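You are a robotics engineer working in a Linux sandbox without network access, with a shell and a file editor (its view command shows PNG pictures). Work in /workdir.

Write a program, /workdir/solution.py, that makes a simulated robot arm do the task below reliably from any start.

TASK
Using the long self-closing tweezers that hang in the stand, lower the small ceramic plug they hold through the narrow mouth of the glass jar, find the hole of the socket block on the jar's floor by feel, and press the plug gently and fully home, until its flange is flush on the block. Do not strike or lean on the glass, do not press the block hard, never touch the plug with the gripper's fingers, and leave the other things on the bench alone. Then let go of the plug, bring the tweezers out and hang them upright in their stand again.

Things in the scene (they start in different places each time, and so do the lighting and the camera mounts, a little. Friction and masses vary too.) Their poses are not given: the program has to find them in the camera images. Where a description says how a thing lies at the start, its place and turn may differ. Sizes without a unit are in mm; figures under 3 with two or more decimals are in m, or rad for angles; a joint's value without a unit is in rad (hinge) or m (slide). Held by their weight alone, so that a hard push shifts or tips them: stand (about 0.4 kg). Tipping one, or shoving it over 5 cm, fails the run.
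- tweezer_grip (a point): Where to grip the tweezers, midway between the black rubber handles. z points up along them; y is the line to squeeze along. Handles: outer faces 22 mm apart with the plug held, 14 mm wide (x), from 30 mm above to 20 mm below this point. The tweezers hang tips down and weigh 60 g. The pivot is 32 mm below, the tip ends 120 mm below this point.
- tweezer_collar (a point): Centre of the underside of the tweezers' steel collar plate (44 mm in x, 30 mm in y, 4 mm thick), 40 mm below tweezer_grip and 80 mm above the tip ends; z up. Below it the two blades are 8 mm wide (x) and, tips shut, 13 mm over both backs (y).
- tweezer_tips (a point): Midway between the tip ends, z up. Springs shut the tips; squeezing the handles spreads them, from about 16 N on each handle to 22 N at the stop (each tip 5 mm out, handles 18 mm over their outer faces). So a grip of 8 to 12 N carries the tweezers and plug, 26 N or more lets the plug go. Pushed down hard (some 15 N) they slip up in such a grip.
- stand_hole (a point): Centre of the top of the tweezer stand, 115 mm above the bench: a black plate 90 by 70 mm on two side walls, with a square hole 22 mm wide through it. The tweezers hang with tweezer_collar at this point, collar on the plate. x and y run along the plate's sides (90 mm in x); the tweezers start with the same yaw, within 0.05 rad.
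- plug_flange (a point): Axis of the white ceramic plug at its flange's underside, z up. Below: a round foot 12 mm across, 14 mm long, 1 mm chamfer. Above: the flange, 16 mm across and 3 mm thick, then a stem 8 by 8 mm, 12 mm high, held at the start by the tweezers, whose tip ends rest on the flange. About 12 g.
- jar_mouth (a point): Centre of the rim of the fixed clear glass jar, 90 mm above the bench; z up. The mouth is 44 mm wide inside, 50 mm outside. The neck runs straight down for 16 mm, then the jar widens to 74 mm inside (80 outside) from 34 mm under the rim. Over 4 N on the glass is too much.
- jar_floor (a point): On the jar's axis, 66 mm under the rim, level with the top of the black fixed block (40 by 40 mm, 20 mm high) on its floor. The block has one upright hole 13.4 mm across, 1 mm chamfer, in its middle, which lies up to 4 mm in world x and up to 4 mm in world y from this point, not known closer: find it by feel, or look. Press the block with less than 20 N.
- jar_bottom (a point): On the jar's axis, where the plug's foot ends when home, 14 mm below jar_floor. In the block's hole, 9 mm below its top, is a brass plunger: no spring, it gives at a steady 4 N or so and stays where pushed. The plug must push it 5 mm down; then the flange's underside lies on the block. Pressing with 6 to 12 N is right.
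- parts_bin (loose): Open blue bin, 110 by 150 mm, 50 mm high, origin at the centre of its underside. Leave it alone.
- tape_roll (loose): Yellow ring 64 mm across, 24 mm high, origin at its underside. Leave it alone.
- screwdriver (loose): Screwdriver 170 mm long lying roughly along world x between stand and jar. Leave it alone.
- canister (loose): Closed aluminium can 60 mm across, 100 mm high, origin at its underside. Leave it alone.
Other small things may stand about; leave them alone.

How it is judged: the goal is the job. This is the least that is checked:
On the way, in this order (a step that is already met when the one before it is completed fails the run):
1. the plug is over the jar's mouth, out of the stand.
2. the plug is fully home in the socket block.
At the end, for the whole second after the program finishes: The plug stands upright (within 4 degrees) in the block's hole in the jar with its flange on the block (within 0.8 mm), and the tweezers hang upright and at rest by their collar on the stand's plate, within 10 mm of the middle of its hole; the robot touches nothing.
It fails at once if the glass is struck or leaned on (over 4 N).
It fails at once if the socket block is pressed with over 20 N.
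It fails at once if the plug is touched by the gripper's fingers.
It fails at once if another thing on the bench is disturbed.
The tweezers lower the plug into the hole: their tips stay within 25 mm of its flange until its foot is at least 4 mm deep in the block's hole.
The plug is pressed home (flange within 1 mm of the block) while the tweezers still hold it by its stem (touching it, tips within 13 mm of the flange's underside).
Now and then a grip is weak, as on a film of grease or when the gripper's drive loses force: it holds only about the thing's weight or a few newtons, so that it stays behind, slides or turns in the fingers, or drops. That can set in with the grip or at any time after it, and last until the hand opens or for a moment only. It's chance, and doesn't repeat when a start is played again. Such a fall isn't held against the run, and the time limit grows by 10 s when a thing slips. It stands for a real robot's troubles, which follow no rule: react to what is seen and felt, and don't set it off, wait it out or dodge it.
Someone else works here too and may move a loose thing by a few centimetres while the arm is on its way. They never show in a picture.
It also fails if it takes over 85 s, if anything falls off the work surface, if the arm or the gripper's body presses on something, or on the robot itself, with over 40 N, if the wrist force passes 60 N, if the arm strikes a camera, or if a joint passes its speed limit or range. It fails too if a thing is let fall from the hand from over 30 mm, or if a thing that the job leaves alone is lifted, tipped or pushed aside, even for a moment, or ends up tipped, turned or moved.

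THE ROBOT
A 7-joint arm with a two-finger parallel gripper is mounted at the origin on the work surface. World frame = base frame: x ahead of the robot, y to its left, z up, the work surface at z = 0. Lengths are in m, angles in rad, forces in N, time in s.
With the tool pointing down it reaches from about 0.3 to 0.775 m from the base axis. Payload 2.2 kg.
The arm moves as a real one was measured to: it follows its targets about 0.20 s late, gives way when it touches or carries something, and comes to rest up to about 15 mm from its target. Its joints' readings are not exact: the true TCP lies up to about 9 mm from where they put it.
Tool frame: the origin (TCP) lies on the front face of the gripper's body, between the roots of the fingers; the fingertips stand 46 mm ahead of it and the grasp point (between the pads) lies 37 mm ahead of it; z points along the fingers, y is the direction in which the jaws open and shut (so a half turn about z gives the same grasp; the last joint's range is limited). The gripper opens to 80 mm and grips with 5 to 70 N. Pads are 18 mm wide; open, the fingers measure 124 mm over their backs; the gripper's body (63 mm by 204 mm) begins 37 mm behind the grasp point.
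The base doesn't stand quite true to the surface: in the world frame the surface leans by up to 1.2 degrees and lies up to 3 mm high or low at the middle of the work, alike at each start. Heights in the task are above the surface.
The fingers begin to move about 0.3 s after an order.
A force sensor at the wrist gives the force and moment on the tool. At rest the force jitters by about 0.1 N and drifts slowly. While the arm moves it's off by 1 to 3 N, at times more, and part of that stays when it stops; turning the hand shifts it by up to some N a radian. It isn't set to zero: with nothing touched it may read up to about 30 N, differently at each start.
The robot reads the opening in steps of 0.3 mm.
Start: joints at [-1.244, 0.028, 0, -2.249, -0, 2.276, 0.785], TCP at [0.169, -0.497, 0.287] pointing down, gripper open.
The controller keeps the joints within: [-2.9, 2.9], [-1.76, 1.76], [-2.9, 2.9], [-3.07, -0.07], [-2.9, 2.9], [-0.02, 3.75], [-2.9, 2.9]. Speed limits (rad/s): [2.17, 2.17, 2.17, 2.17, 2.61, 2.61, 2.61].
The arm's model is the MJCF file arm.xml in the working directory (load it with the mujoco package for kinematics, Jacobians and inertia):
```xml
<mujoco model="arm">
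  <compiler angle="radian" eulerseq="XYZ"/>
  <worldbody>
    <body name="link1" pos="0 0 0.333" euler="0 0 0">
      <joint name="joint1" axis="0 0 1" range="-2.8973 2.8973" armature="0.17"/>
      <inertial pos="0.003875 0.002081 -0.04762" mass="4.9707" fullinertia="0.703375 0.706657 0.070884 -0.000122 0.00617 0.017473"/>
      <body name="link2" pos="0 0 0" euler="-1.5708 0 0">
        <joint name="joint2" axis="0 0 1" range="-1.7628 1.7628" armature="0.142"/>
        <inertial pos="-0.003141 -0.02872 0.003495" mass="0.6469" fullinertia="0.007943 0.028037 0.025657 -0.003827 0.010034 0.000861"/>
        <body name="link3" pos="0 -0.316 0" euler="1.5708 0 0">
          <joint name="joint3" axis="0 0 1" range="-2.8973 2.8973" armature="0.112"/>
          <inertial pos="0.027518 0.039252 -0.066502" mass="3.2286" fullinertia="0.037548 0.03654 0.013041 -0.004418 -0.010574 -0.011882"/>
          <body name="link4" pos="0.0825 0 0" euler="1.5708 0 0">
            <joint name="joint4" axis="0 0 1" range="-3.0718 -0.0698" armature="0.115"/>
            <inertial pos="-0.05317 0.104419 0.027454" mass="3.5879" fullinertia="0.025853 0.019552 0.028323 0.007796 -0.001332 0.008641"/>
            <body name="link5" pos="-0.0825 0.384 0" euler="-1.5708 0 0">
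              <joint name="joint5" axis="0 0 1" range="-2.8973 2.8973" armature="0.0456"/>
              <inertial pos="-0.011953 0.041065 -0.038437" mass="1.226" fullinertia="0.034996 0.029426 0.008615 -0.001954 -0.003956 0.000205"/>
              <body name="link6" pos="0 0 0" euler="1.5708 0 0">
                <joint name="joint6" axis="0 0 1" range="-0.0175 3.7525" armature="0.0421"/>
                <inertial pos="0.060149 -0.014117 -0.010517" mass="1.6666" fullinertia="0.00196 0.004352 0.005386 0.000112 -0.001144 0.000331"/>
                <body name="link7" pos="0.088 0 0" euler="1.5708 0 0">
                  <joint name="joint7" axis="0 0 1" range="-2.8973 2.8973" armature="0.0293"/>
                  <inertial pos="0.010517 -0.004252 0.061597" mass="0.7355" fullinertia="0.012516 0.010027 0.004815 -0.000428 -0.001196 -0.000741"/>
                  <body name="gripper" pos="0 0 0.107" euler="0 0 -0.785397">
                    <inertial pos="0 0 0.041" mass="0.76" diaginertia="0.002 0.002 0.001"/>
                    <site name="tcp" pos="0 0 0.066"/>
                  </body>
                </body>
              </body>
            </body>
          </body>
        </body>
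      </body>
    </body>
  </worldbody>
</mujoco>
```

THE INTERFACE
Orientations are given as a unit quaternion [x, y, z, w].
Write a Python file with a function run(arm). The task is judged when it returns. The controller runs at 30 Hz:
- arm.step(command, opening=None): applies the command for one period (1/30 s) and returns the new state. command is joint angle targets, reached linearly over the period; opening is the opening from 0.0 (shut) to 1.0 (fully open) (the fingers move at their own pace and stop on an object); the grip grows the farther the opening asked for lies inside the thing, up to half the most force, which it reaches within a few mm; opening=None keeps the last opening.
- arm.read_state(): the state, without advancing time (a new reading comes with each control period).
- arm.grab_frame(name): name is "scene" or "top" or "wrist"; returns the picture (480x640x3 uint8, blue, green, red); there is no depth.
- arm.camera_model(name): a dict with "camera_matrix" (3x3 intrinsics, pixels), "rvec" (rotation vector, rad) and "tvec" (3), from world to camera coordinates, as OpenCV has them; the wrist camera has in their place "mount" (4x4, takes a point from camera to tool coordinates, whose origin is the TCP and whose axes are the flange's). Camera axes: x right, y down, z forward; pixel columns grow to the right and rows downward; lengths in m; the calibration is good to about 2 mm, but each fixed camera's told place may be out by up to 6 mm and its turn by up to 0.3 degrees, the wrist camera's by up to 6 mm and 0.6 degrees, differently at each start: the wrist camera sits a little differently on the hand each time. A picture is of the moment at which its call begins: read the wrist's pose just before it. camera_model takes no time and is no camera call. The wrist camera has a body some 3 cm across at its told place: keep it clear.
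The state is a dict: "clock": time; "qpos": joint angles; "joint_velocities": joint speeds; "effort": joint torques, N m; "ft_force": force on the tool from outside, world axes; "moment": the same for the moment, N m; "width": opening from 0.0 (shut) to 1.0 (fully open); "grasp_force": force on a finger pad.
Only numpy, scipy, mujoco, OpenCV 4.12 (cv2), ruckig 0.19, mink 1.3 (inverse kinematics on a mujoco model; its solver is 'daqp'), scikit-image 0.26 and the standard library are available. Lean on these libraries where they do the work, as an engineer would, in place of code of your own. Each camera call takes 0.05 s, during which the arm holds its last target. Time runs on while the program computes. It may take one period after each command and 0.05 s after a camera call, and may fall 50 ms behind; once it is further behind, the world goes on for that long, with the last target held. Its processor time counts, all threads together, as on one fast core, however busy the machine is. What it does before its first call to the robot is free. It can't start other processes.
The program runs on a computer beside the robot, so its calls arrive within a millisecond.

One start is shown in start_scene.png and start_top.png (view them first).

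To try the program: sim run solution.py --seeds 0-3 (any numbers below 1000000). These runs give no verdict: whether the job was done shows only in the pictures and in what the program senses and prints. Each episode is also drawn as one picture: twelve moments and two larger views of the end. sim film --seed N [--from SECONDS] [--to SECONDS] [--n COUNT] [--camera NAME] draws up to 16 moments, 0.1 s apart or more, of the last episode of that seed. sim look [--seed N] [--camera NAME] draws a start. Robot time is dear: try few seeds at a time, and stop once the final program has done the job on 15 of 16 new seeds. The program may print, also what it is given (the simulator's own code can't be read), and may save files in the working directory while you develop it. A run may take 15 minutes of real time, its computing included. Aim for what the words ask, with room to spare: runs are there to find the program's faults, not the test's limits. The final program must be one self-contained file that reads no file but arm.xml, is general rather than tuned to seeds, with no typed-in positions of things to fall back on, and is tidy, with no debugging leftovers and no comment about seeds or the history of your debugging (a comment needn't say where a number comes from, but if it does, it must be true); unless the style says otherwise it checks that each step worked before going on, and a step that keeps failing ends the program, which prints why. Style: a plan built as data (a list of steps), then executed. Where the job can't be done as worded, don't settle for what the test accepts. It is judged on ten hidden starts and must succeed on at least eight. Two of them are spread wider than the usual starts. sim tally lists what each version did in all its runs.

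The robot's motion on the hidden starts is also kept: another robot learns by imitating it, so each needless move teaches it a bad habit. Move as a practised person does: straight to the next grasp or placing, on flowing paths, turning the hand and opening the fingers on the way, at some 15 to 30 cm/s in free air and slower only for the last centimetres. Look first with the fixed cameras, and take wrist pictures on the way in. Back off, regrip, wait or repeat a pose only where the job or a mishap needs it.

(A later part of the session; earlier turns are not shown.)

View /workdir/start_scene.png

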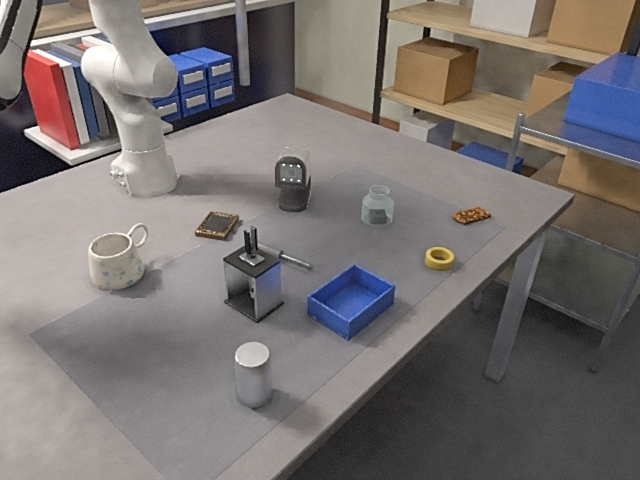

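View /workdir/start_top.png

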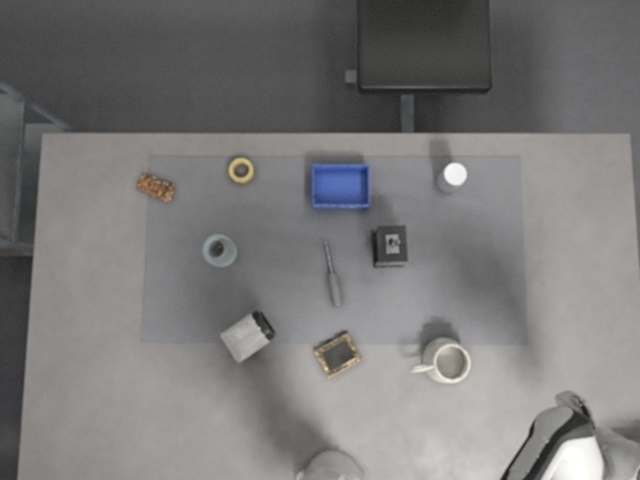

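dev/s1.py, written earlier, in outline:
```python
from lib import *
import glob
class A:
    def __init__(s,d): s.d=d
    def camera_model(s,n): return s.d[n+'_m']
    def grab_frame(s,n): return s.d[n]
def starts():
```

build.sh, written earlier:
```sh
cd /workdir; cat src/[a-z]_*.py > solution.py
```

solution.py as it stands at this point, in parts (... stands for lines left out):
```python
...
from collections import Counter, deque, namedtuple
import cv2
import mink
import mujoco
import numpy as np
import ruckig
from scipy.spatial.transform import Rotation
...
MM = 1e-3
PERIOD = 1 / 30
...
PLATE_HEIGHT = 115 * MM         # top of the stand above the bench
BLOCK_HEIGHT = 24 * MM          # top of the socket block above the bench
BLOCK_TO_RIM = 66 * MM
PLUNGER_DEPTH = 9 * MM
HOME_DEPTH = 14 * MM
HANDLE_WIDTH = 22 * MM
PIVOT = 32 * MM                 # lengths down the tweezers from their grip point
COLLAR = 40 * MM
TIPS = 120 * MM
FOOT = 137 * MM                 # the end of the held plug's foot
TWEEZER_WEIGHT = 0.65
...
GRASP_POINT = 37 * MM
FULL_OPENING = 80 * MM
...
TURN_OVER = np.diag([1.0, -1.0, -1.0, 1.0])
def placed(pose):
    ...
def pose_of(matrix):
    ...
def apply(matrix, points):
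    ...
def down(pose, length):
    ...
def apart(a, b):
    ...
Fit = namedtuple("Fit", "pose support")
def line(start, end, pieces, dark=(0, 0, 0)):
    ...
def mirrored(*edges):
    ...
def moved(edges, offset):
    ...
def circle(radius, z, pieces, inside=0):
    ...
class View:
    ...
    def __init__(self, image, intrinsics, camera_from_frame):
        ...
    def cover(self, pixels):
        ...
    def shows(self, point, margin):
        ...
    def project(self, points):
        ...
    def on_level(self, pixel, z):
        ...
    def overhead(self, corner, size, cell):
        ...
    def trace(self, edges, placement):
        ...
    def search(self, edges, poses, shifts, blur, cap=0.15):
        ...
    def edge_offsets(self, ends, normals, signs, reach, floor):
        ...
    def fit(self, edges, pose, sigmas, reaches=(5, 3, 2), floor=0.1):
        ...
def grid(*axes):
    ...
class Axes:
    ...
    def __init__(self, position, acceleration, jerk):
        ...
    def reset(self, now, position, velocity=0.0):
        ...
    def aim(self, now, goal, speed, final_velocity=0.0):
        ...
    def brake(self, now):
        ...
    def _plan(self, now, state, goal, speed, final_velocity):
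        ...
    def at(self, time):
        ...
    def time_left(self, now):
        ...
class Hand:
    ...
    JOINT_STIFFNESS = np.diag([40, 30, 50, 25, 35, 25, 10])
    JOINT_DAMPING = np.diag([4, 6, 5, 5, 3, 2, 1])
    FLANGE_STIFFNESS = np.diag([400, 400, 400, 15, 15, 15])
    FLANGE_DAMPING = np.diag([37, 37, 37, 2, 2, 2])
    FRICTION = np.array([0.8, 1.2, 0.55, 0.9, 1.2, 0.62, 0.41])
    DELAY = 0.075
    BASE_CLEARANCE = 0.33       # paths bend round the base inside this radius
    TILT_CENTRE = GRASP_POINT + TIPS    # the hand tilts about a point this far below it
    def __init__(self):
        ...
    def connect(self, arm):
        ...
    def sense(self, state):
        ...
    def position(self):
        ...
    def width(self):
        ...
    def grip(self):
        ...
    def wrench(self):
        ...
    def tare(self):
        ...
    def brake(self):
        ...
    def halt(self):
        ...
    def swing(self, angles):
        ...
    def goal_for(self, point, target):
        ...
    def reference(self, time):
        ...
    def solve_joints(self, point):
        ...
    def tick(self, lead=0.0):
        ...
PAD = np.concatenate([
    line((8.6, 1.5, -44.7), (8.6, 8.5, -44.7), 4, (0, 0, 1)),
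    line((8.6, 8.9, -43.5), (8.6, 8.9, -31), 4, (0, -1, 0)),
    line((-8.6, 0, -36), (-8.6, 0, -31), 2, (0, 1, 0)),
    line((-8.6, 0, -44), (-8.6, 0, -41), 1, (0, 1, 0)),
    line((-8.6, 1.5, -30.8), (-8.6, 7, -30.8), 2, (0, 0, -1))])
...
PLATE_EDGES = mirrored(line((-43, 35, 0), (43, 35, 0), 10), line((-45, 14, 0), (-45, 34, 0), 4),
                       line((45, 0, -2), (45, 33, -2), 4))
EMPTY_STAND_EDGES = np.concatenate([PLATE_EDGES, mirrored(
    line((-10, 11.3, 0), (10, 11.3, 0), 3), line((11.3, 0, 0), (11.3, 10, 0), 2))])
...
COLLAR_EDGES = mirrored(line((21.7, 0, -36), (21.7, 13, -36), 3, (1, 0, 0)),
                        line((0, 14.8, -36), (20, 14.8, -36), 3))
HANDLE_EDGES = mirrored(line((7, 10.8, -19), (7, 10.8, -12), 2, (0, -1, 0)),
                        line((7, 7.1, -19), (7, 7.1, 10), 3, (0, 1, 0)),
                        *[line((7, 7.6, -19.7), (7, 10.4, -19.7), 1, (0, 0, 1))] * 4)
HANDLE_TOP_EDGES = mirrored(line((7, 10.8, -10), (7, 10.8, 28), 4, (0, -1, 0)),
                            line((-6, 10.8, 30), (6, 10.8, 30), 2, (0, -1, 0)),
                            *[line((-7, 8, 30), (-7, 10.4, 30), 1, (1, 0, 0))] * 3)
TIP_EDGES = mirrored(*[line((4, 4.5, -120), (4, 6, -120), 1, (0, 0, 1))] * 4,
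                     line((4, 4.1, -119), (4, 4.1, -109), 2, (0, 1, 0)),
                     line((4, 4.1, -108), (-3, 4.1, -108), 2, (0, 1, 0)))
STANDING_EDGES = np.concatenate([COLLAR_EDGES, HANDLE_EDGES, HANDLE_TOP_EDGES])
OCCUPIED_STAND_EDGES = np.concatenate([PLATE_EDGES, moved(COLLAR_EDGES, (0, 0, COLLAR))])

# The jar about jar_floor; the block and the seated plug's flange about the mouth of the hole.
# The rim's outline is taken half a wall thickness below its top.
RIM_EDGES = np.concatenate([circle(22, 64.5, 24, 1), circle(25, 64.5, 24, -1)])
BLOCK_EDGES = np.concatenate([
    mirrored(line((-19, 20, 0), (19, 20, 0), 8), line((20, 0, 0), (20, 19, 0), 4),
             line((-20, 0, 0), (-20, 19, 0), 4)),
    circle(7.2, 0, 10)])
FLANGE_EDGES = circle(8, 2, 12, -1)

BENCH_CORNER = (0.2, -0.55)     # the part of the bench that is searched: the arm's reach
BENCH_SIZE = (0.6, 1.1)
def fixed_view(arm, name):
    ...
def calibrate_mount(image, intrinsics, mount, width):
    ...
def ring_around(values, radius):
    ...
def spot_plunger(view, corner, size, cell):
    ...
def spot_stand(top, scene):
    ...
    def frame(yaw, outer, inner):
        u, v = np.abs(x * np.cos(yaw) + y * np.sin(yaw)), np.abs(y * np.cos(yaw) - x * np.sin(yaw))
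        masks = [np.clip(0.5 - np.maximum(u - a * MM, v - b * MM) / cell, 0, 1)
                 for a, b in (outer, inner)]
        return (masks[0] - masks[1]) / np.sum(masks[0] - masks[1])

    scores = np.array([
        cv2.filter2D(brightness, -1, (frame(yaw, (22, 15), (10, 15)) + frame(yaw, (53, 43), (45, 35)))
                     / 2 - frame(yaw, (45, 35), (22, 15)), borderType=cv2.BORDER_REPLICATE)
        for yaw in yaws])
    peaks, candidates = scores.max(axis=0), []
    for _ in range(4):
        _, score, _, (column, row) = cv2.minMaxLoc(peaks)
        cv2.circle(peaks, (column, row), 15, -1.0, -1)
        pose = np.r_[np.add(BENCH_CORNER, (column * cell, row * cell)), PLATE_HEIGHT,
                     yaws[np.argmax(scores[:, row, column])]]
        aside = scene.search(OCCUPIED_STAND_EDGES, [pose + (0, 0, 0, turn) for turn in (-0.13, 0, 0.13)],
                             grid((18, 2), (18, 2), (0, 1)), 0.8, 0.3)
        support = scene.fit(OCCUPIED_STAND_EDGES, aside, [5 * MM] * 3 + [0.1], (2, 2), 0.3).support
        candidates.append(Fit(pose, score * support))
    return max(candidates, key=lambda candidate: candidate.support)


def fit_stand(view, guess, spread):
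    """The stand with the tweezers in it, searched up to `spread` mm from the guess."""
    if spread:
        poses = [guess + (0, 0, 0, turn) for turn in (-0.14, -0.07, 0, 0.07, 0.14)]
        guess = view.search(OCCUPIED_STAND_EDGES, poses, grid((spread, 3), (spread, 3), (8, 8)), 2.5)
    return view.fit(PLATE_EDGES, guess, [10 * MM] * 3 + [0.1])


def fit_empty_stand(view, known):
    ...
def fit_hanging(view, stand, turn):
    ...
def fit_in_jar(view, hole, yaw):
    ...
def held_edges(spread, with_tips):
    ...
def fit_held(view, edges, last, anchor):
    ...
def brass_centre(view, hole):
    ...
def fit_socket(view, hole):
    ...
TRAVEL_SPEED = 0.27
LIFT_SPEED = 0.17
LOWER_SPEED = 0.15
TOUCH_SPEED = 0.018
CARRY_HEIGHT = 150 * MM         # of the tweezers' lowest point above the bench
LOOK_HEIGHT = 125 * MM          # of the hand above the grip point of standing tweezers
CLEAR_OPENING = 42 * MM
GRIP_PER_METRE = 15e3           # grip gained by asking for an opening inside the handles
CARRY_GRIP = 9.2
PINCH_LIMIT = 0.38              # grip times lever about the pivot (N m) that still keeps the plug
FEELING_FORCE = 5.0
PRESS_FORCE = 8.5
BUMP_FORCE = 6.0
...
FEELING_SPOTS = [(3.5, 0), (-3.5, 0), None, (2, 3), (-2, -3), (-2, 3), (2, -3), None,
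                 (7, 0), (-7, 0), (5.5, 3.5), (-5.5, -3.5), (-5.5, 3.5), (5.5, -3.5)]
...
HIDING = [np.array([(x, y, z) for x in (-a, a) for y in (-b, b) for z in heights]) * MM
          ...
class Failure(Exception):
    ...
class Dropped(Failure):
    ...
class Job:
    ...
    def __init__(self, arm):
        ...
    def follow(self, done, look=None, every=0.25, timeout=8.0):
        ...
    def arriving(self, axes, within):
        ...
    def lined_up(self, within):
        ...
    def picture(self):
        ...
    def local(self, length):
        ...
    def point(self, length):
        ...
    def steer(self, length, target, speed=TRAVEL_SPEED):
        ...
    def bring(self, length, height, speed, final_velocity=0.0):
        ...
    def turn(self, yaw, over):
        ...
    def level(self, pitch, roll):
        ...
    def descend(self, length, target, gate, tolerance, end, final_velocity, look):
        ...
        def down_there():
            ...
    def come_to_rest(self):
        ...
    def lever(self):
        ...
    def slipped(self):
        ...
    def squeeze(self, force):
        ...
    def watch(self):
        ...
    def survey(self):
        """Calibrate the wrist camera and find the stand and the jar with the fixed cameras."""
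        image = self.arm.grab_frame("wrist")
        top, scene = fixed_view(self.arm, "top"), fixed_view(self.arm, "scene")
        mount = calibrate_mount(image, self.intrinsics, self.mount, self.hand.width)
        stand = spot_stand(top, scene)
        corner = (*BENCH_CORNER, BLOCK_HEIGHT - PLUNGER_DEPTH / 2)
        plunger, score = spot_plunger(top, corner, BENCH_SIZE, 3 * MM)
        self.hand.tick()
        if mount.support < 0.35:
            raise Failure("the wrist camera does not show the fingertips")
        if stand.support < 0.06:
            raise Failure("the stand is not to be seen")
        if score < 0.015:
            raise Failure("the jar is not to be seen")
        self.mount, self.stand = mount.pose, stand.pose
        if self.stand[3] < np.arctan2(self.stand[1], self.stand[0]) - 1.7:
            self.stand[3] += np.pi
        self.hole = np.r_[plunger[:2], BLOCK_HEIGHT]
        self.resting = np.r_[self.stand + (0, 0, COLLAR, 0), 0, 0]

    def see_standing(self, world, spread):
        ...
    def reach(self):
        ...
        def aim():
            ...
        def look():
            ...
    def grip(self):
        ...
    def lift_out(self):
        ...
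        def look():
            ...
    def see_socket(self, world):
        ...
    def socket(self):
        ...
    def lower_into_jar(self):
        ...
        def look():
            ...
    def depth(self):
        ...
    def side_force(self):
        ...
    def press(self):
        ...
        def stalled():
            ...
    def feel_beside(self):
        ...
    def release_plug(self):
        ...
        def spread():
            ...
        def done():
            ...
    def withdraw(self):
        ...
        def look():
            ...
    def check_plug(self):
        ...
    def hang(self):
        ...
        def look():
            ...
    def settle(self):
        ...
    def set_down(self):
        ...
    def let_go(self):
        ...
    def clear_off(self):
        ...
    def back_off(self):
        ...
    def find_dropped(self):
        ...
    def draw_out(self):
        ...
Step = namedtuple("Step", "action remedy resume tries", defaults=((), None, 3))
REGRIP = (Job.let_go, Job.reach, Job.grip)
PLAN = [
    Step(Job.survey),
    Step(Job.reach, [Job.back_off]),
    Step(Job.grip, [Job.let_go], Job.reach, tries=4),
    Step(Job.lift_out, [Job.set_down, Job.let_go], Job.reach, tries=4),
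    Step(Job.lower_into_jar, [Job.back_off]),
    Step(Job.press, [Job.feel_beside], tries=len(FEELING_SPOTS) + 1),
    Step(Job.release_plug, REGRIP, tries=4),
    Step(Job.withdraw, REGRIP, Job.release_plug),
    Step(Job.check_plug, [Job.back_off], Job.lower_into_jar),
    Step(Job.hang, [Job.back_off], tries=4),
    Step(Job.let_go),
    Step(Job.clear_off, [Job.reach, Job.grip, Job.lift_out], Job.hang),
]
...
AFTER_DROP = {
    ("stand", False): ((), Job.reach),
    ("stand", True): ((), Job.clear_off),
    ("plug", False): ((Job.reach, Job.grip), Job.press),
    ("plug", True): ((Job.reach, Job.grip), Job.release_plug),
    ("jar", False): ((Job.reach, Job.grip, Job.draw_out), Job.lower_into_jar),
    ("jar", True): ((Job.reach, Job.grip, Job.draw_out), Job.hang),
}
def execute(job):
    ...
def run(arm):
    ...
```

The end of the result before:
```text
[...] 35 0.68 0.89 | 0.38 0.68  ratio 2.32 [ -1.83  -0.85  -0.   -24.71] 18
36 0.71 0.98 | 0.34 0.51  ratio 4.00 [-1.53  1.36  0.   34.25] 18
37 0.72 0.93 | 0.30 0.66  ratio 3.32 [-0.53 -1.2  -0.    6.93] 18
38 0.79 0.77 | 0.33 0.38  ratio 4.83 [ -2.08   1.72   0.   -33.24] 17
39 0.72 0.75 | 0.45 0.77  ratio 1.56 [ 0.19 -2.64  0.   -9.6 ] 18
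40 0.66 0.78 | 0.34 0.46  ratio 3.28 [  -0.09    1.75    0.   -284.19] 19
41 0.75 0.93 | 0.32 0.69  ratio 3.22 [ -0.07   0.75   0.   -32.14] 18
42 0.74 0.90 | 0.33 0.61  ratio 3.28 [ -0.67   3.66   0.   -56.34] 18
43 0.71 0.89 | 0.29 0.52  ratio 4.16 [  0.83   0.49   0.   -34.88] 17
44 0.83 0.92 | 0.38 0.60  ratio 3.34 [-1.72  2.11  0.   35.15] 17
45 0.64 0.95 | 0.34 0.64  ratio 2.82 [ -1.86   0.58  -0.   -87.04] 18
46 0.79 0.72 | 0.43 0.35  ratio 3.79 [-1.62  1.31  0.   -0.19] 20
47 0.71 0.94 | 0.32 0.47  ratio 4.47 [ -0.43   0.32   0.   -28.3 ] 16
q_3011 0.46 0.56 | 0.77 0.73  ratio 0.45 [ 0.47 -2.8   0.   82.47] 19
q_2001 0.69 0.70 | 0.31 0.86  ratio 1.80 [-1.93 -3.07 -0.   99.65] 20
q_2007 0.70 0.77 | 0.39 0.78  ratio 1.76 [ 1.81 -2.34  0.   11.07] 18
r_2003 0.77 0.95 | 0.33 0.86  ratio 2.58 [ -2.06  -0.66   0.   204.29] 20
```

```bash
cd /workdir && python - <<'E'
p='src/d_things.py'; s=open(p).read()
old=s[s.index("        aside = scene.search(OCCUPIED_STAND_EDGES"):s.index("def fit_stand")]
new='''        for quarter in (0, np.pi / 2):      # gloss and the dark walls can make the plate look turned
            above = top.search(STAND_FROM_ABOVE, [pose + (0, 0, 0, quarter)],
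                               grid((36, 2), (36, 2), (0, 1)), 1.0, 0.3)
            above = top.fit(STAND_FROM_ABOVE, above, [3 * MM, 3 * MM, 0.1 * MM, 0.02], (2, 2), 0.3)
            aside = scene.search(OCCUPIED_STAND_EDGES, [above.pose], grid((18, 2), (18, 2), (0, 1)), 0.8, 0.3)
            aside = scene.fit(OCCUPIED_STAND_EDGES, aside, [5 * MM] * 3 + [0.1], (2, 2), 0.3)
            candidates.append(Fit(above.pose, score * above.support * aside.support))
    return max(candidates, key=lambda candidate: candidate.support)


'''
s=s.replace(old,new)
s=s.replace('''(0, 0, COLLAR))])
''','''(0, 0, COLLAR))])
STAND_FROM_ABOVE = np.concatenate([PLATE_EDGES, mirrored(
    line((22, 0, 4), (22, 14, 4), 3, (1, 0, 0)), line((-22, 0, 4), (-22, 14, 4), 3, (-1, 0, 0)),
    line((-21, 15, 4), (21, 15, 4), 8, (0, 1, 0)))])
''',1)
open(p,'w').write(s)
p='src/e_job.py'; s=open(p).read()
s=s.replace("stand.support < 0.06","stand.support < 0.04")
old=s[s.index("        if self.stand[3] < np.arctan2"):s.index("        self.hole = np.r_[plunger")]
new='''        least = np.arctan2(self.stand[1], self.stand[0]) - 1.7     # yaw that the last joint allows
        self.stand[3] = least + (self.stand[3] - least) % np.pi
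'''
print(old)
s=s.replace(old,new)
open(p,'w').write(s)
E
sh dev/build.sh; python dev/s1.py | awk '{print}' | cut -c1-70 | sort -t']' -k2 | head -8; awk 'length>105' solution.py
```

View /workdir/m.png

```text
        if self.stand[3] < np.arctan2(self.stand[1], self.stand[0]) - 1.7:
            self.stand[3] += np.pi

40 [466.7  299.57 115.    -6.7 ] 0.05 134 ms [ 482.  -250.    19.5] 0.
32 [ 618.44  368.12  115.   3020.82] 0.08 132 ms [ 578.  -307.    19.5
45 [ 549.09 -303.48  115.    -16.77] 0.10 133 ms [662.  227.   19.5] 0
r_2003 [546.23 155.78 115.   268.03] 0.10 138 ms [ 392.  -202.    19.5
15 [ 553.55 -209.34  115.   -138.74] 0.11 127 ms [443.  212.   19.5] 0
q_3011 [ 643.77 -216.98  115.   2899.84] 0.13 126 ms [476.  224.   19.
26 [ 554.15 -266.74  115.    116.26] 0.13 130 ms [476.  131.   19.5] 0
38 [ 648.07 -248.33  115.    120.19] 0.14 127 ms [599.  263.   19.5] 0
            aside = scene.search(OCCUPIED_STAND_EDGES, [above.pose], grid((18, 2), (18, 2), (0, 1)), 0.8, 0.3)
```

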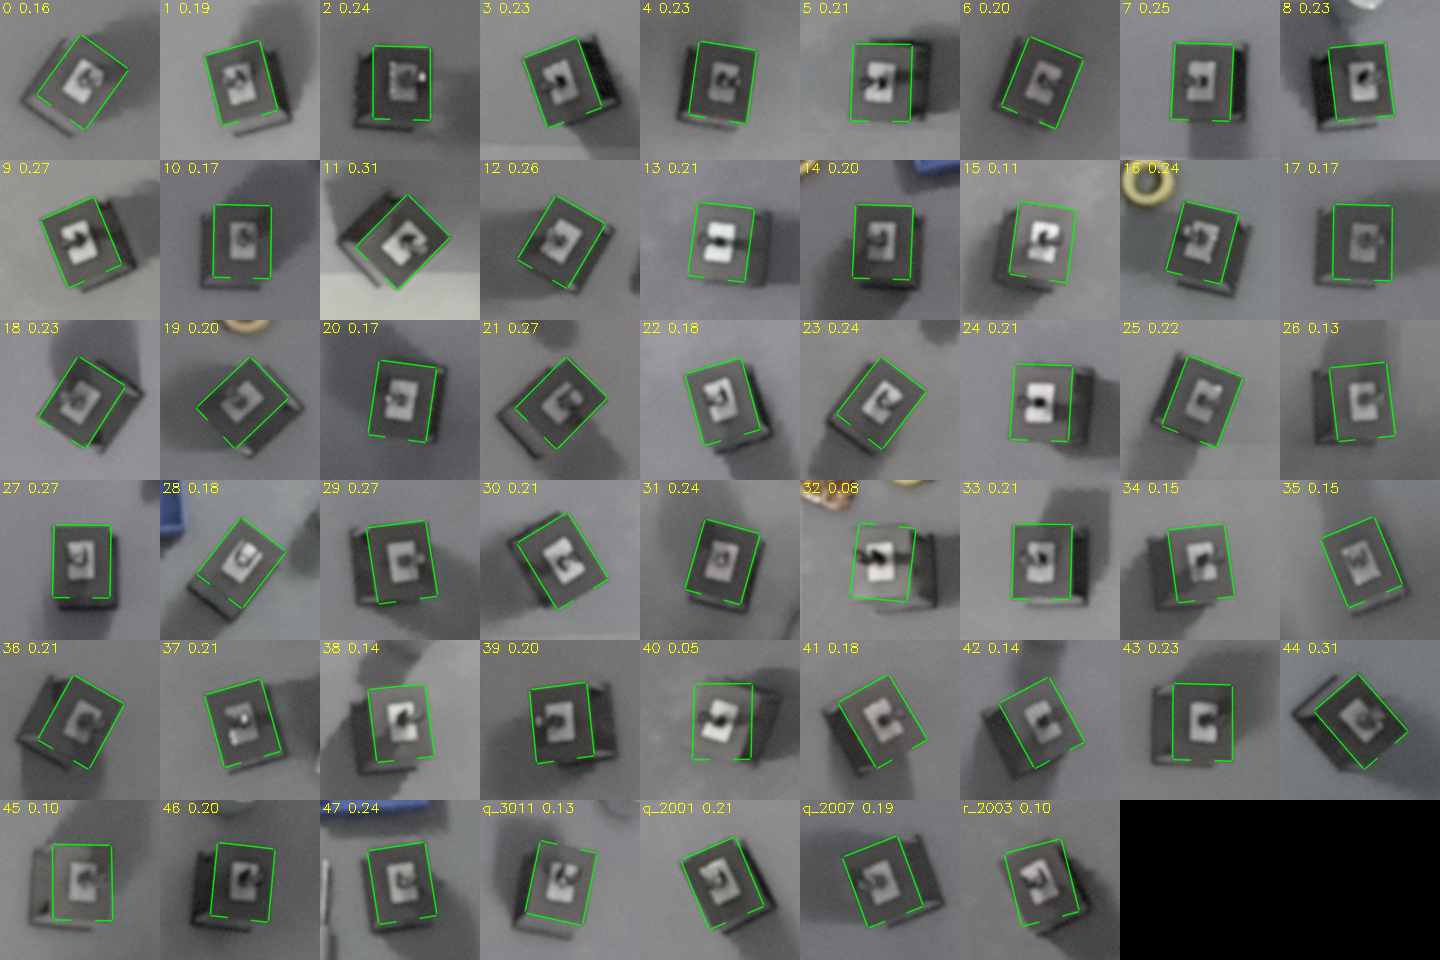

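```bash
cd /workdir && python - <<'E'
p='src/d_things.py'; s=open(p).read()
old=s[s.index("            above = top.search(STAND_FROM_ABOVE"):s.index("            candidates.append(Fit(above.pose")]
new='''            poses = [pose + (0, 0, 0, quarter + turn) for turn in (-0.26, -0.13, 0, 0.13, 0.26)]
            guess = top.search(STAND_FROM_ABOVE, poses, grid((36, 2), (36, 2), (0, 1)), 1.0, 0.3)
            above = top.fit(STAND_FROM_ABOVE, guess, [3 * MM, 3 * MM, 0.1 * MM, 0.1], (2, 2), 0.3)
            guess = scene.search(OCCUPIED_STAND_EDGES, [above.pose],
                                 grid((18, 2), (18, 2), (0, 1)), 0.8, 0.3)
            aside = scene.fit(OCCUPIED_STAND_EDGES, guess, [5 * MM] * 3 + [0.1], (2, 2), 0.3)
'''
s=s.replace(old,new); open(p,'w').write(s)
p='src/e_job.py'; s=open(p).read()
old=s[s.index("        least = np.arctan2"):s.index("        self.hole = np.r_[plunger")]
new='''        self.stand[3] = (self.stand[3] + np.pi / 2) % np.pi - np.pi / 2
        if self.stand[3] < np.arctan2(self.stand[1], self.stand[0]) - 1.7:
            self.stand[3] += np.pi
'''
s=s.replace(old,new).replace("stand.support < 0.04","stand.support < 0.03"); open(p,'w').write(s)
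E
sh dev/build.sh; cat > dev/s3.py <<'E'
from s1 import *
import solution as S, builtins
C=[]
def mx(*a,**k):
    if k: C[:]=a[0]
    return builtins.max(*a,**k)
S.max=mx; T=[]; o=[]
for k,top,scene,d in starts():
    t=time.process_time(); f=spot_stand(top,scene); t=time.process_time()-t
    riv=max(c.support for c in C if apart(c.pose,f.pose)>.01 or abs(np.sin(c.pose[3]-f.pose[3]))>.2)
    p,sc=spot_plunger(top,(*BENCH_CORNER,19.5e-3),BENCH_SIZE,3e-3)
    m=d['wrist_m']; cm=calibrate_mount(d['wrist'],m['camera_matrix'],TURN_OVER@m['mount'],d['state']['width']*.08)
    o.append((round(f.support/riv,2),k,round(f.support,2),round(riv,2),round(t*1e3),round(cm.support,2),round(sc,3)))
    T.append(tile(top,f.pose,PLATE_EDGES,f'{k}',30)); T.append(tile(top,p,circle(40,0,16),'',30))
for x in sorted(o,key=lambda x:x[0])[:8]: print(x)
print('mount',sorted(x[5] for x in o)[:5],'jar',sorted(x[6] for x in o)[:5],'stand',sorted(x[2] for x in o)[:5])
while len(T)%14: T.append(T[0]*0)
cv2.imwrite('m.png',np.vstack([np.hstack(T[i:i+14]) for i in range(0,len(T),14)]))
E
python dev/s3.py
```

View /workdir/m.png

```text
(np.float64(1.56), 39, np.float64(0.2), np.float64(0.13), 159, np.float64(1.0), 0.149)
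(np.float64(1.63), 3, np.float64(0.21), np.float64(0.13), 162, np.float64(0.92), 0.154)
(np.float64(1.76), 'q_2007', np.float64(0.18), np.float64(0.1), 166, np.float64(0.96), 0.157)
(np.float64(1.8), 'q_2001', np.float64(0.19), np.float64(0.1), 168, np.float64(0.96), 0.155)
(np.float64(1.82), 45, np.float64(0.11), np.float64(0.06), 163, np.float64(0.92), 0.164)
(np.float64(1.97), 1, np.float64(0.19), np.float64(0.1), 163, np.float64(0.96), 0.122)
(np.float64(2.04), 16, np.float64(0.24), np.float64(0.12), 166, np.float64(1.0), 0.157)
(np.float64(2.05), 20, np.float64(0.19), np.float64(0.09), 162, np.float64(0.96), 0.11)
mount [np.float64(0.8), np.float64(0.88), np.float64(0.88), np.float64(0.88), np.float64(0.88)] jar [0.059, 0.065, 0.076, 0.081, 0.081] stand [np.float64(0.11), np.float64(0.11), np.float64(0.12), np.float64(0.13), np.float64(0.13)]
```

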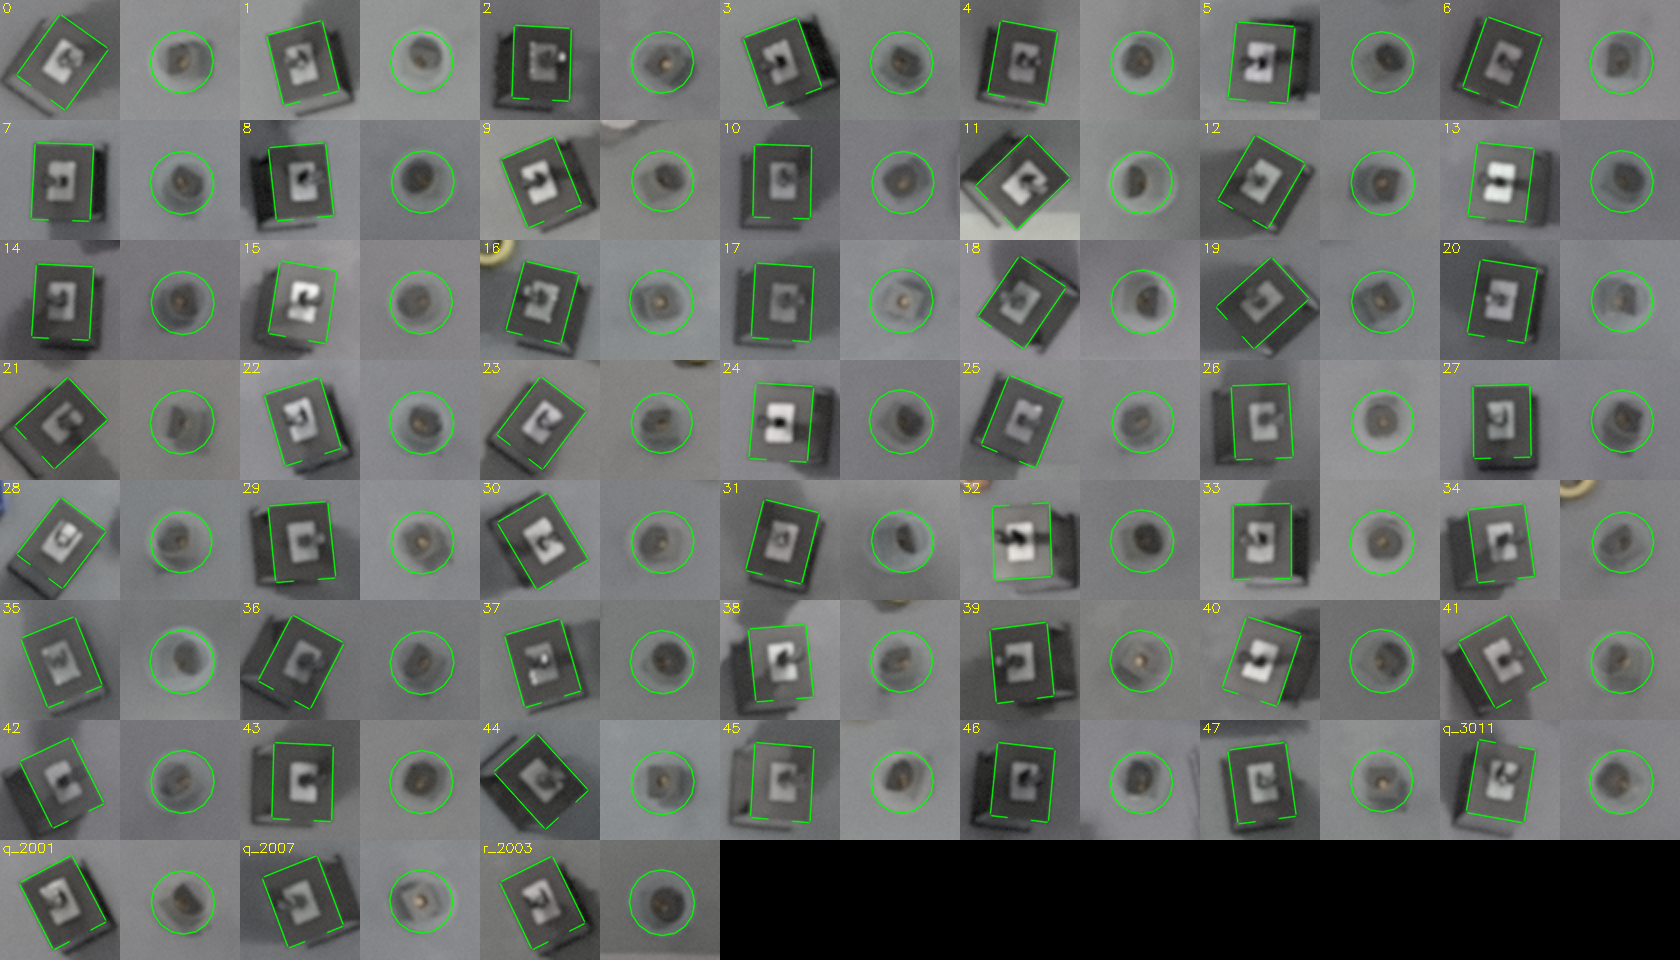

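```bash
cd /workdir && F='^ +[0-9.]+ s  (survey|grip|lift_out|lower_into_jar|release_plug|withdraw|check_plug|hang|let_go|clear_off)$|printed|drawn'; sim run solution.py --seeds 32,3011 2>&1 | grep -v -E "$F"
```

```text
seed 32: ran (19.92 s, 0.15 s of it while the program computed)
  peaks (forces smoothed over 0.04 s; joint_speed as a share of its limit): {'wrist_N': 8.38, 'joint_speed': 0.5}
      0.3 s  reach
     10.7 s  press
      home: 11.2 mm deep, 5.0 mm after first touch, 9.7 N
      hanging 0.6 mm from the middle, leaning 0.5 degrees
    Done: the plug is home and the tweezers hang in their stand.
seed 3011: ran (16.81 s, 0.14 s of it while the program computed)
  peaks (forces smoothed over 0.04 s; joint_speed as a share of its limit): {'wrist_N': 9.14, 'joint_speed': 0.35}
      0.3 s  reach
      8.0 s  press
      home: 11.9 mm deep, 4.7 mm after first touch, 9.7 N
      hanging 1.5 mm from the middle, leaning 0.3 degrees
    Done: the plug is home and the tweezers hang in their stand.
2 run
```

```bash
cd /workdir && F='^ +[0-9.]+ s  (survey|grip|lift_out|lower_into_jar|release_plug|withdraw|check_plug|hang|let_go|clear_off)$|printed|drawn'; sim run solution.py --seeds 4000-4007 2>&1 | grep -v -E "$F"
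```

```text
seed 4000: ran (17.57 s, 0.16 s of it while the program computed)
  peaks (forces smoothed over 0.04 s; joint_speed as a share of its limit): {'wrist_N': 9.43, 'joint_speed': 0.38}
      0.3 s  reach
      9.0 s  press
      home: 11.9 mm deep, 5.4 mm after first touch, 9.6 N
      hanging 2.0 mm from the middle, leaning 0.9 degrees
    Done: the plug is home and the tweezers hang in their stand.
seed 4001: ran (17.95 s, 0.15 s of it while the program computed)
  peaks (forces smoothed over 0.04 s; joint_speed as a share of its limit): {'wrist_N': 8.29, 'joint_speed': 0.37}
      0.3 s  reach
      9.0 s  press
      home: 11.8 mm deep, 5.0 mm after first touch, 8.8 N
      hanging 0.8 mm from the middle, leaning 0.5 degrees
    Done: the plug is home and the tweezers hang in their stand.
seed 4002: ran (16.25 s, 0.17 s of it while the program computed)
  peaks (forces smoothed over 0.04 s; joint_speed as a share of its limit): {'wrist_N': 9.11, 'joint_speed': 0.34}
      0.3 s  reach
      8.1 s  press
      home: 11.8 mm deep, 5.3 mm after first touch, 9.0 N
      hanging 0.5 mm from the middle, leaning 0.3 degrees
    Done: the plug is home and the tweezers hang in their stand.
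seed 4003: ran (15.95 s, 0.15 s of it while the program computed)
  peaks (forces smoothed over 0.04 s; joint_speed as a share of its limit): {'wrist_N': 8.7, 'joint_speed': 0.26}
      0.3 s  reach
      7.5 s  press
      home: 13.2 mm deep, 5.2 mm after first touch, 9.4 N
      hanging 1.8 mm from the middle, leaning 0.3 degrees
    Done: the plug is home and the tweezers hang in their stand.
seed 4004: ran (16.72 s, 0.12 s of it while the program computed)
  peaks (forces smoothed over 0.04 s; joint_speed as a share of its limit): {'wrist_N': 9.71, 'joint_speed': 0.26}
      0.3 s  reach
      7.6 s  press
      home: 12.8 mm deep, 5.3 mm after first touch, 10.0 N
      hanging 1.4 mm from the middle, leaning 0.1 degrees
    Done: the plug is home and the tweezers hang in their stand.
seed 4005: ran (17.28 s, 0.15 s of it while the program computed)
  peaks (forces smoothed over 0.04 s; joint_speed as a share of its limit): {'wrist_N': 9.44, 'joint_speed': 0.31}
      0.3 s  reach
      8.2 s  press
      home: 12.3 mm deep, 15.5 mm after first touch, 9.7 N
      hanging 1.9 mm from the middle, leaning 0.2 degrees
    Done: the plug is home and the tweezers hang in their stand.
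seed 4006: ran (17.87 s, 0.13 s of it while the program computed)
  peaks (forces smoothed over 0.04 s; joint_speed as a share of its limit): {'wrist_N': 8.96, 'joint_speed': 0.4}
      0.3 s  reach
      9.0 s  press
      home: 13.6 mm deep, 5.2 mm after first touch, 9.7 N
      hanging 2.2 mm from the middle, leaning 0.3 degrees
    Done: the plug is home and the tweezers hang in their stand.
seed 4007: ran (17.03 s, 0.15 s of it while the program computed)
  peaks (forces smoothed over 0.04 s; joint_speed as a share of its limit): {'wrist_N': 8.59, 'joint_speed': 0.37}
      0.3 s  reach
      8.3 s  press
      home: 12.4 mm deep, 5.2 mm after first touch, 8.7 N
      hanging 0.8 mm from the middle, leaning 1.0 degrees
    Done: the plug is home and the tweezers hang in their stand.
8 run
```

```bash
cd /workdir && F='^ +[0-9.]+ s  (survey|grip|lift_out|lower_into_jar|release_plug|withdraw|check_plug|hang|let_go|clear_off)$|printed|drawn'; sim run solution.py --seeds 4008-4015 2>&1 | grep -v -E "$F"; sim tally | tail -2; python - <<'E'
import cv2,glob,numpy as np
T=[]
for s in range(4000,4016):
    im=cv2.imread(sorted(glob.glob(f'pics/film_*_{s}.png'))[-1])[675:]
    T.append(cv2.resize(im,None,fx=.5,fy=.5,interpolation=cv2.INTER_AREA)); cv2.putText(T[-1],str(s),(5,30),0,.6,(0,255,255),2)
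T+= [T[0]*0]*2
cv2.imwrite('m.png',np.vstack([np.hstack(T[i:i+3]) for i in range(0,18,3)]))
E
```

View /workdir/m.png

```text
seed 4008: ran (18.36 s, 0.16 s of it while the program computed)
  peaks (forces smoothed over 0.04 s; joint_speed as a share of its limit): {'wrist_N': 9.92, 'joint_speed': 0.34}
      0.3 s  reach
      9.4 s  press
      home: 13.1 mm deep, 5.2 mm after first touch, 10.1 N
      hanging 1.3 mm from the middle, leaning 0.6 degrees
    Done: the plug is home and the tweezers hang in their stand.
seed 4009: ran (17.29 s, 0.17 s of it while the program computed)
  peaks (forces smoothed over 0.04 s; joint_speed as a share of its limit): {'wrist_N': 8.61, 'joint_speed': 0.32}
      0.4 s  reach
      8.7 s  press
      home: 11.3 mm deep, 5.3 mm after first touch, 9.1 N
      hanging 1.2 mm from the middle, leaning 1.1 degrees
    Done: the plug is home and the tweezers hang in their stand.
seed 4010: ran (18.48 s, 0.17 s of it while the program computed)
  peaks (forces smoothed over 0.04 s; joint_speed as a share of its limit): {'wrist_N': 8.91, 'joint_speed': 0.37}
      0.3 s  reach
      9.3 s  press
      home: 13.5 mm deep, 5.1 mm after first touch, 9.6 N
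      hanging 1.3 mm from the middle, leaning 0.0 degrees
    Done: the plug is home and the tweezers hang in their stand.
seed 4011: ran (16.38 s, 0.15 s of it while the program computed)
  peaks (forces smoothed over 0.04 s; joint_speed as a share of its limit): {'wrist_N': 8.91, 'joint_speed': 0.32}
      0.3 s  reach
      8.0 s  press
      home: 11.9 mm deep, 4.8 mm after first touch, 8.7 N
      hanging 1.7 mm from the middle, leaning 0.8 degrees
    Done: the plug is home and the tweezers hang in their stand.
seed 4012: ran (17.07 s, 0.14 s of it while the program computed)
  peaks (forces smoothed over 0.04 s; joint_speed as a share of its limit): {'wrist_N': 10.38, 'joint_speed': 0.26}
      0.3 s  reach
      8.1 s  press
      home: 11.0 mm deep, 14.2 mm after first touch, 10.2 N
      hanging 1.2 mm from the middle, leaning 0.4 degrees
    Done: the plug is home and the tweezers hang in their stand.
seed 4013: ran (16.57 s, 0.13 s of it while the program computed)
  peaks (forces smoothed over 0.04 s; joint_speed as a share of its limit): {'wrist_N': 9.0, 'joint_speed': 0.34}
      0.3 s  reach
      8.4 s  press
      home: 11.7 mm deep, 5.0 mm after first touch, 9.6 N
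      hanging 0.7 mm from the middle, leaning 0.7 degrees
    Done: the plug is home and the tweezers hang in their stand.
seed 4014: ran (15.81 s, 0.17 s of it while the program computed)
  peaks (forces smoothed over 0.04 s; joint_speed as a share of its limit): {'wrist_N': 8.56, 'joint_speed': 0.29}
      0.4 s  reach
      7.4 s  press
      home: 13.3 mm deep, 5.4 mm after first touch, 9.5 N
      hanging 1.7 mm from the middle, leaning 0.3 degrees
    Done: the plug is home and the tweezers hang in their stand.
seed 4015: ran (17.3 s, 0.15 s of it while the program computed)
  peaks (forces smoothed over 0.04 s; joint_speed as a share of its limit): {'wrist_N': 8.83, 'joint_speed': 0.35}
      0.3 s  reach
      8.1 s  press
      home: 11.8 mm deep, 5.3 mm after first touch, 9.6 N
      hanging 2.1 mm from the middle, leaning 0.5 degrees
    Done: the plug is home and the tweezers hang in their stand.
8 run
version 12, solution.py: 16 runs, on seeds 3000-3015; peak wrist force 14 N, highest fall 2 mm, largest shift of a thing to be left alone 0 mm
version 13, solution.py as it stands: 18 runs, on seeds 32,3011,4000-4015; peak wrist force 10 N, highest fall 1 mm, largest shift of a thing to be left alone 0 mm
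```

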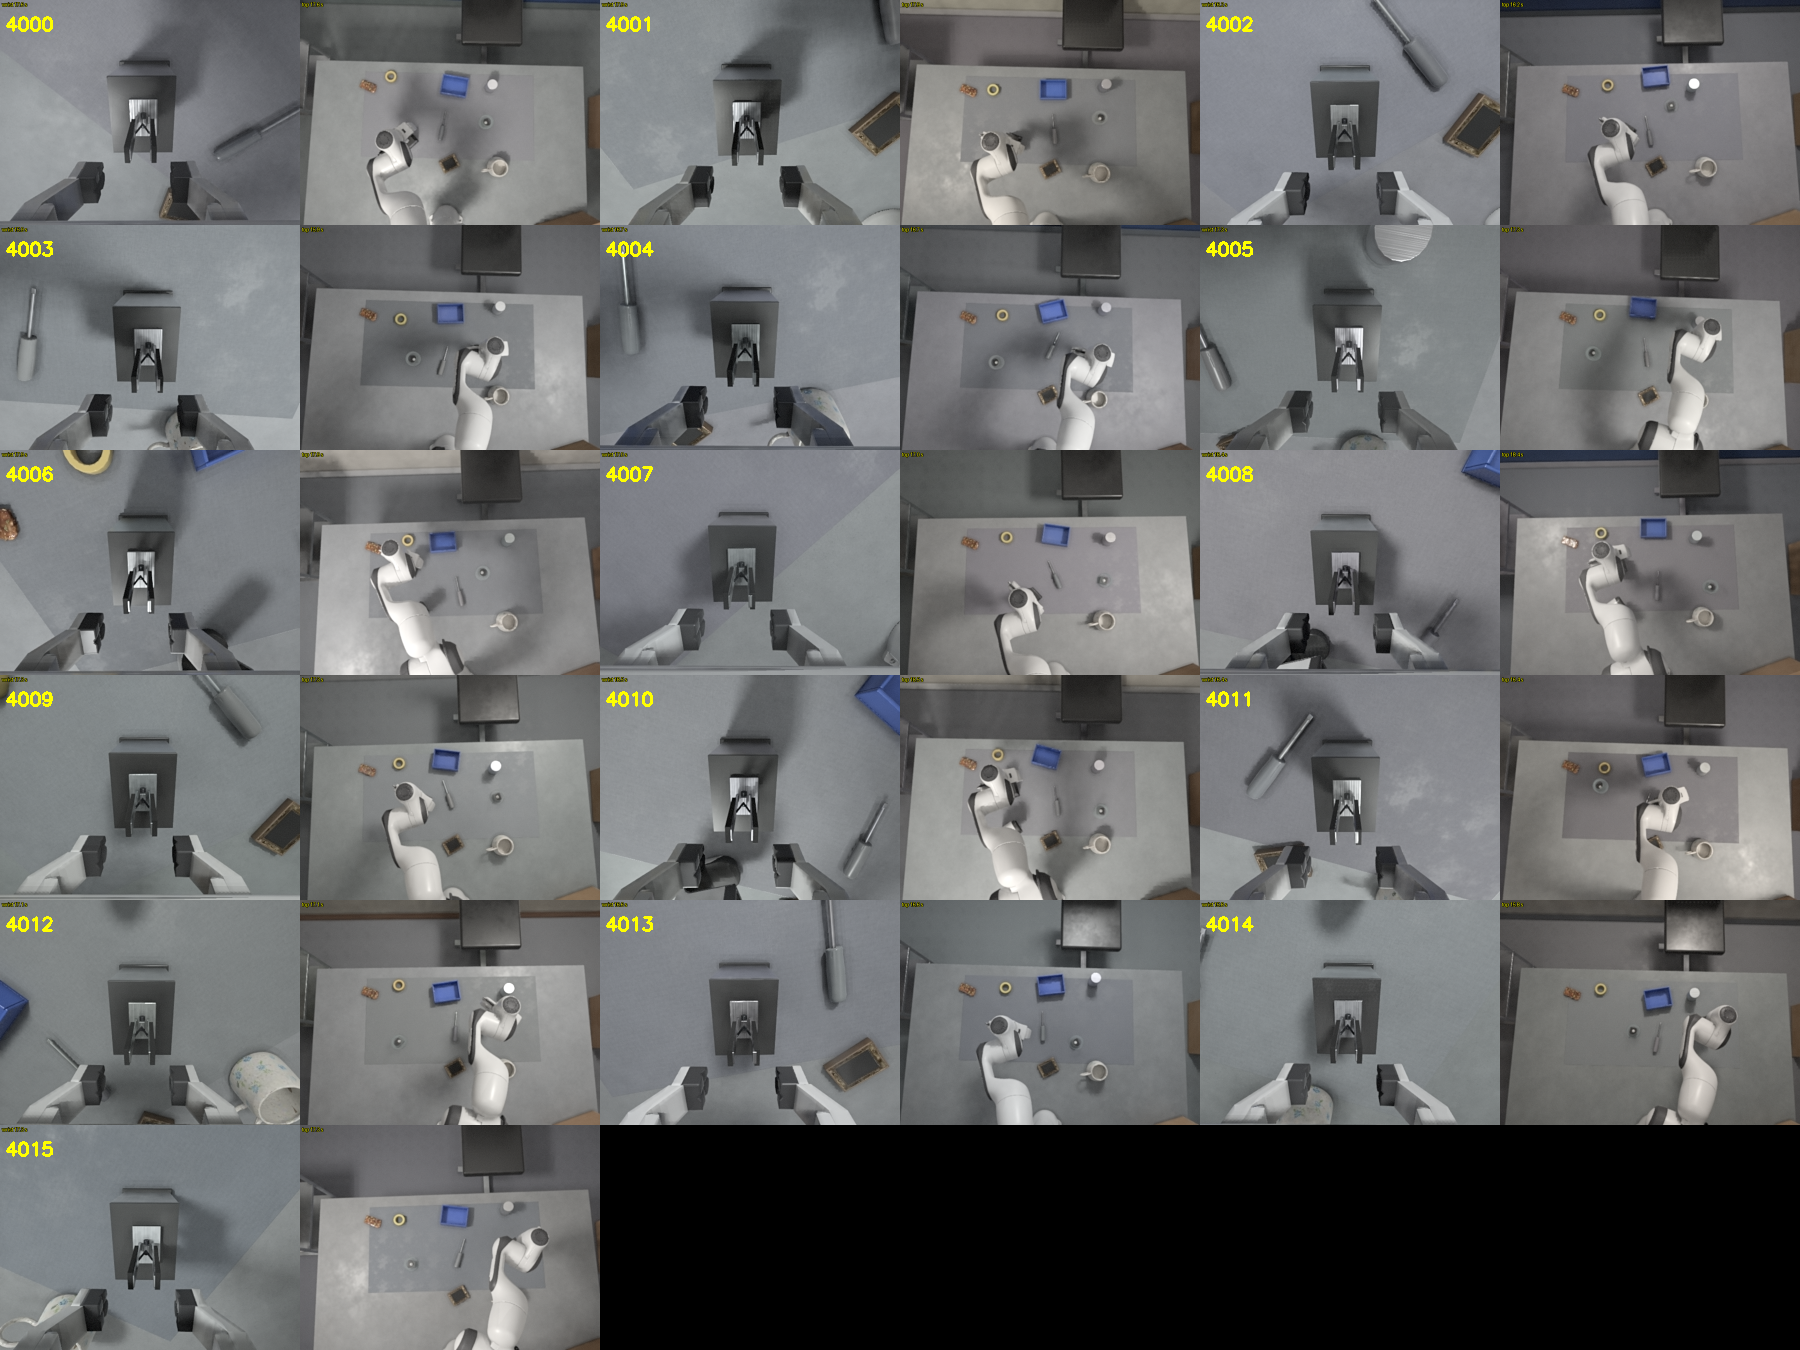

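```bash
cd /workdir && grep -n -i -E "seed|debug|todo|open\(|imwrite" solution.py; grep -n "^import\|^from\|arm.xml" solution.py; wc -l solution.py; sim tally | tail -1
```

```text
7:from collections import Counter, deque, namedtuple
9:import cv2
10:import mink
11:import mujoco
12:import numpy as np
13:import ruckig
14:from scipy.spatial.transform import Rotation
284:        self.model = mujoco.MjModel.from_xml_path("arm.xml")
1296 solution.py
version 13, solution.py as it stands: 18 runs, on seeds 32,3011,4000-4015; peak wrist force 10 N, highest fall 1 mm, largest shift of a thing to be left alone 0 mm
```

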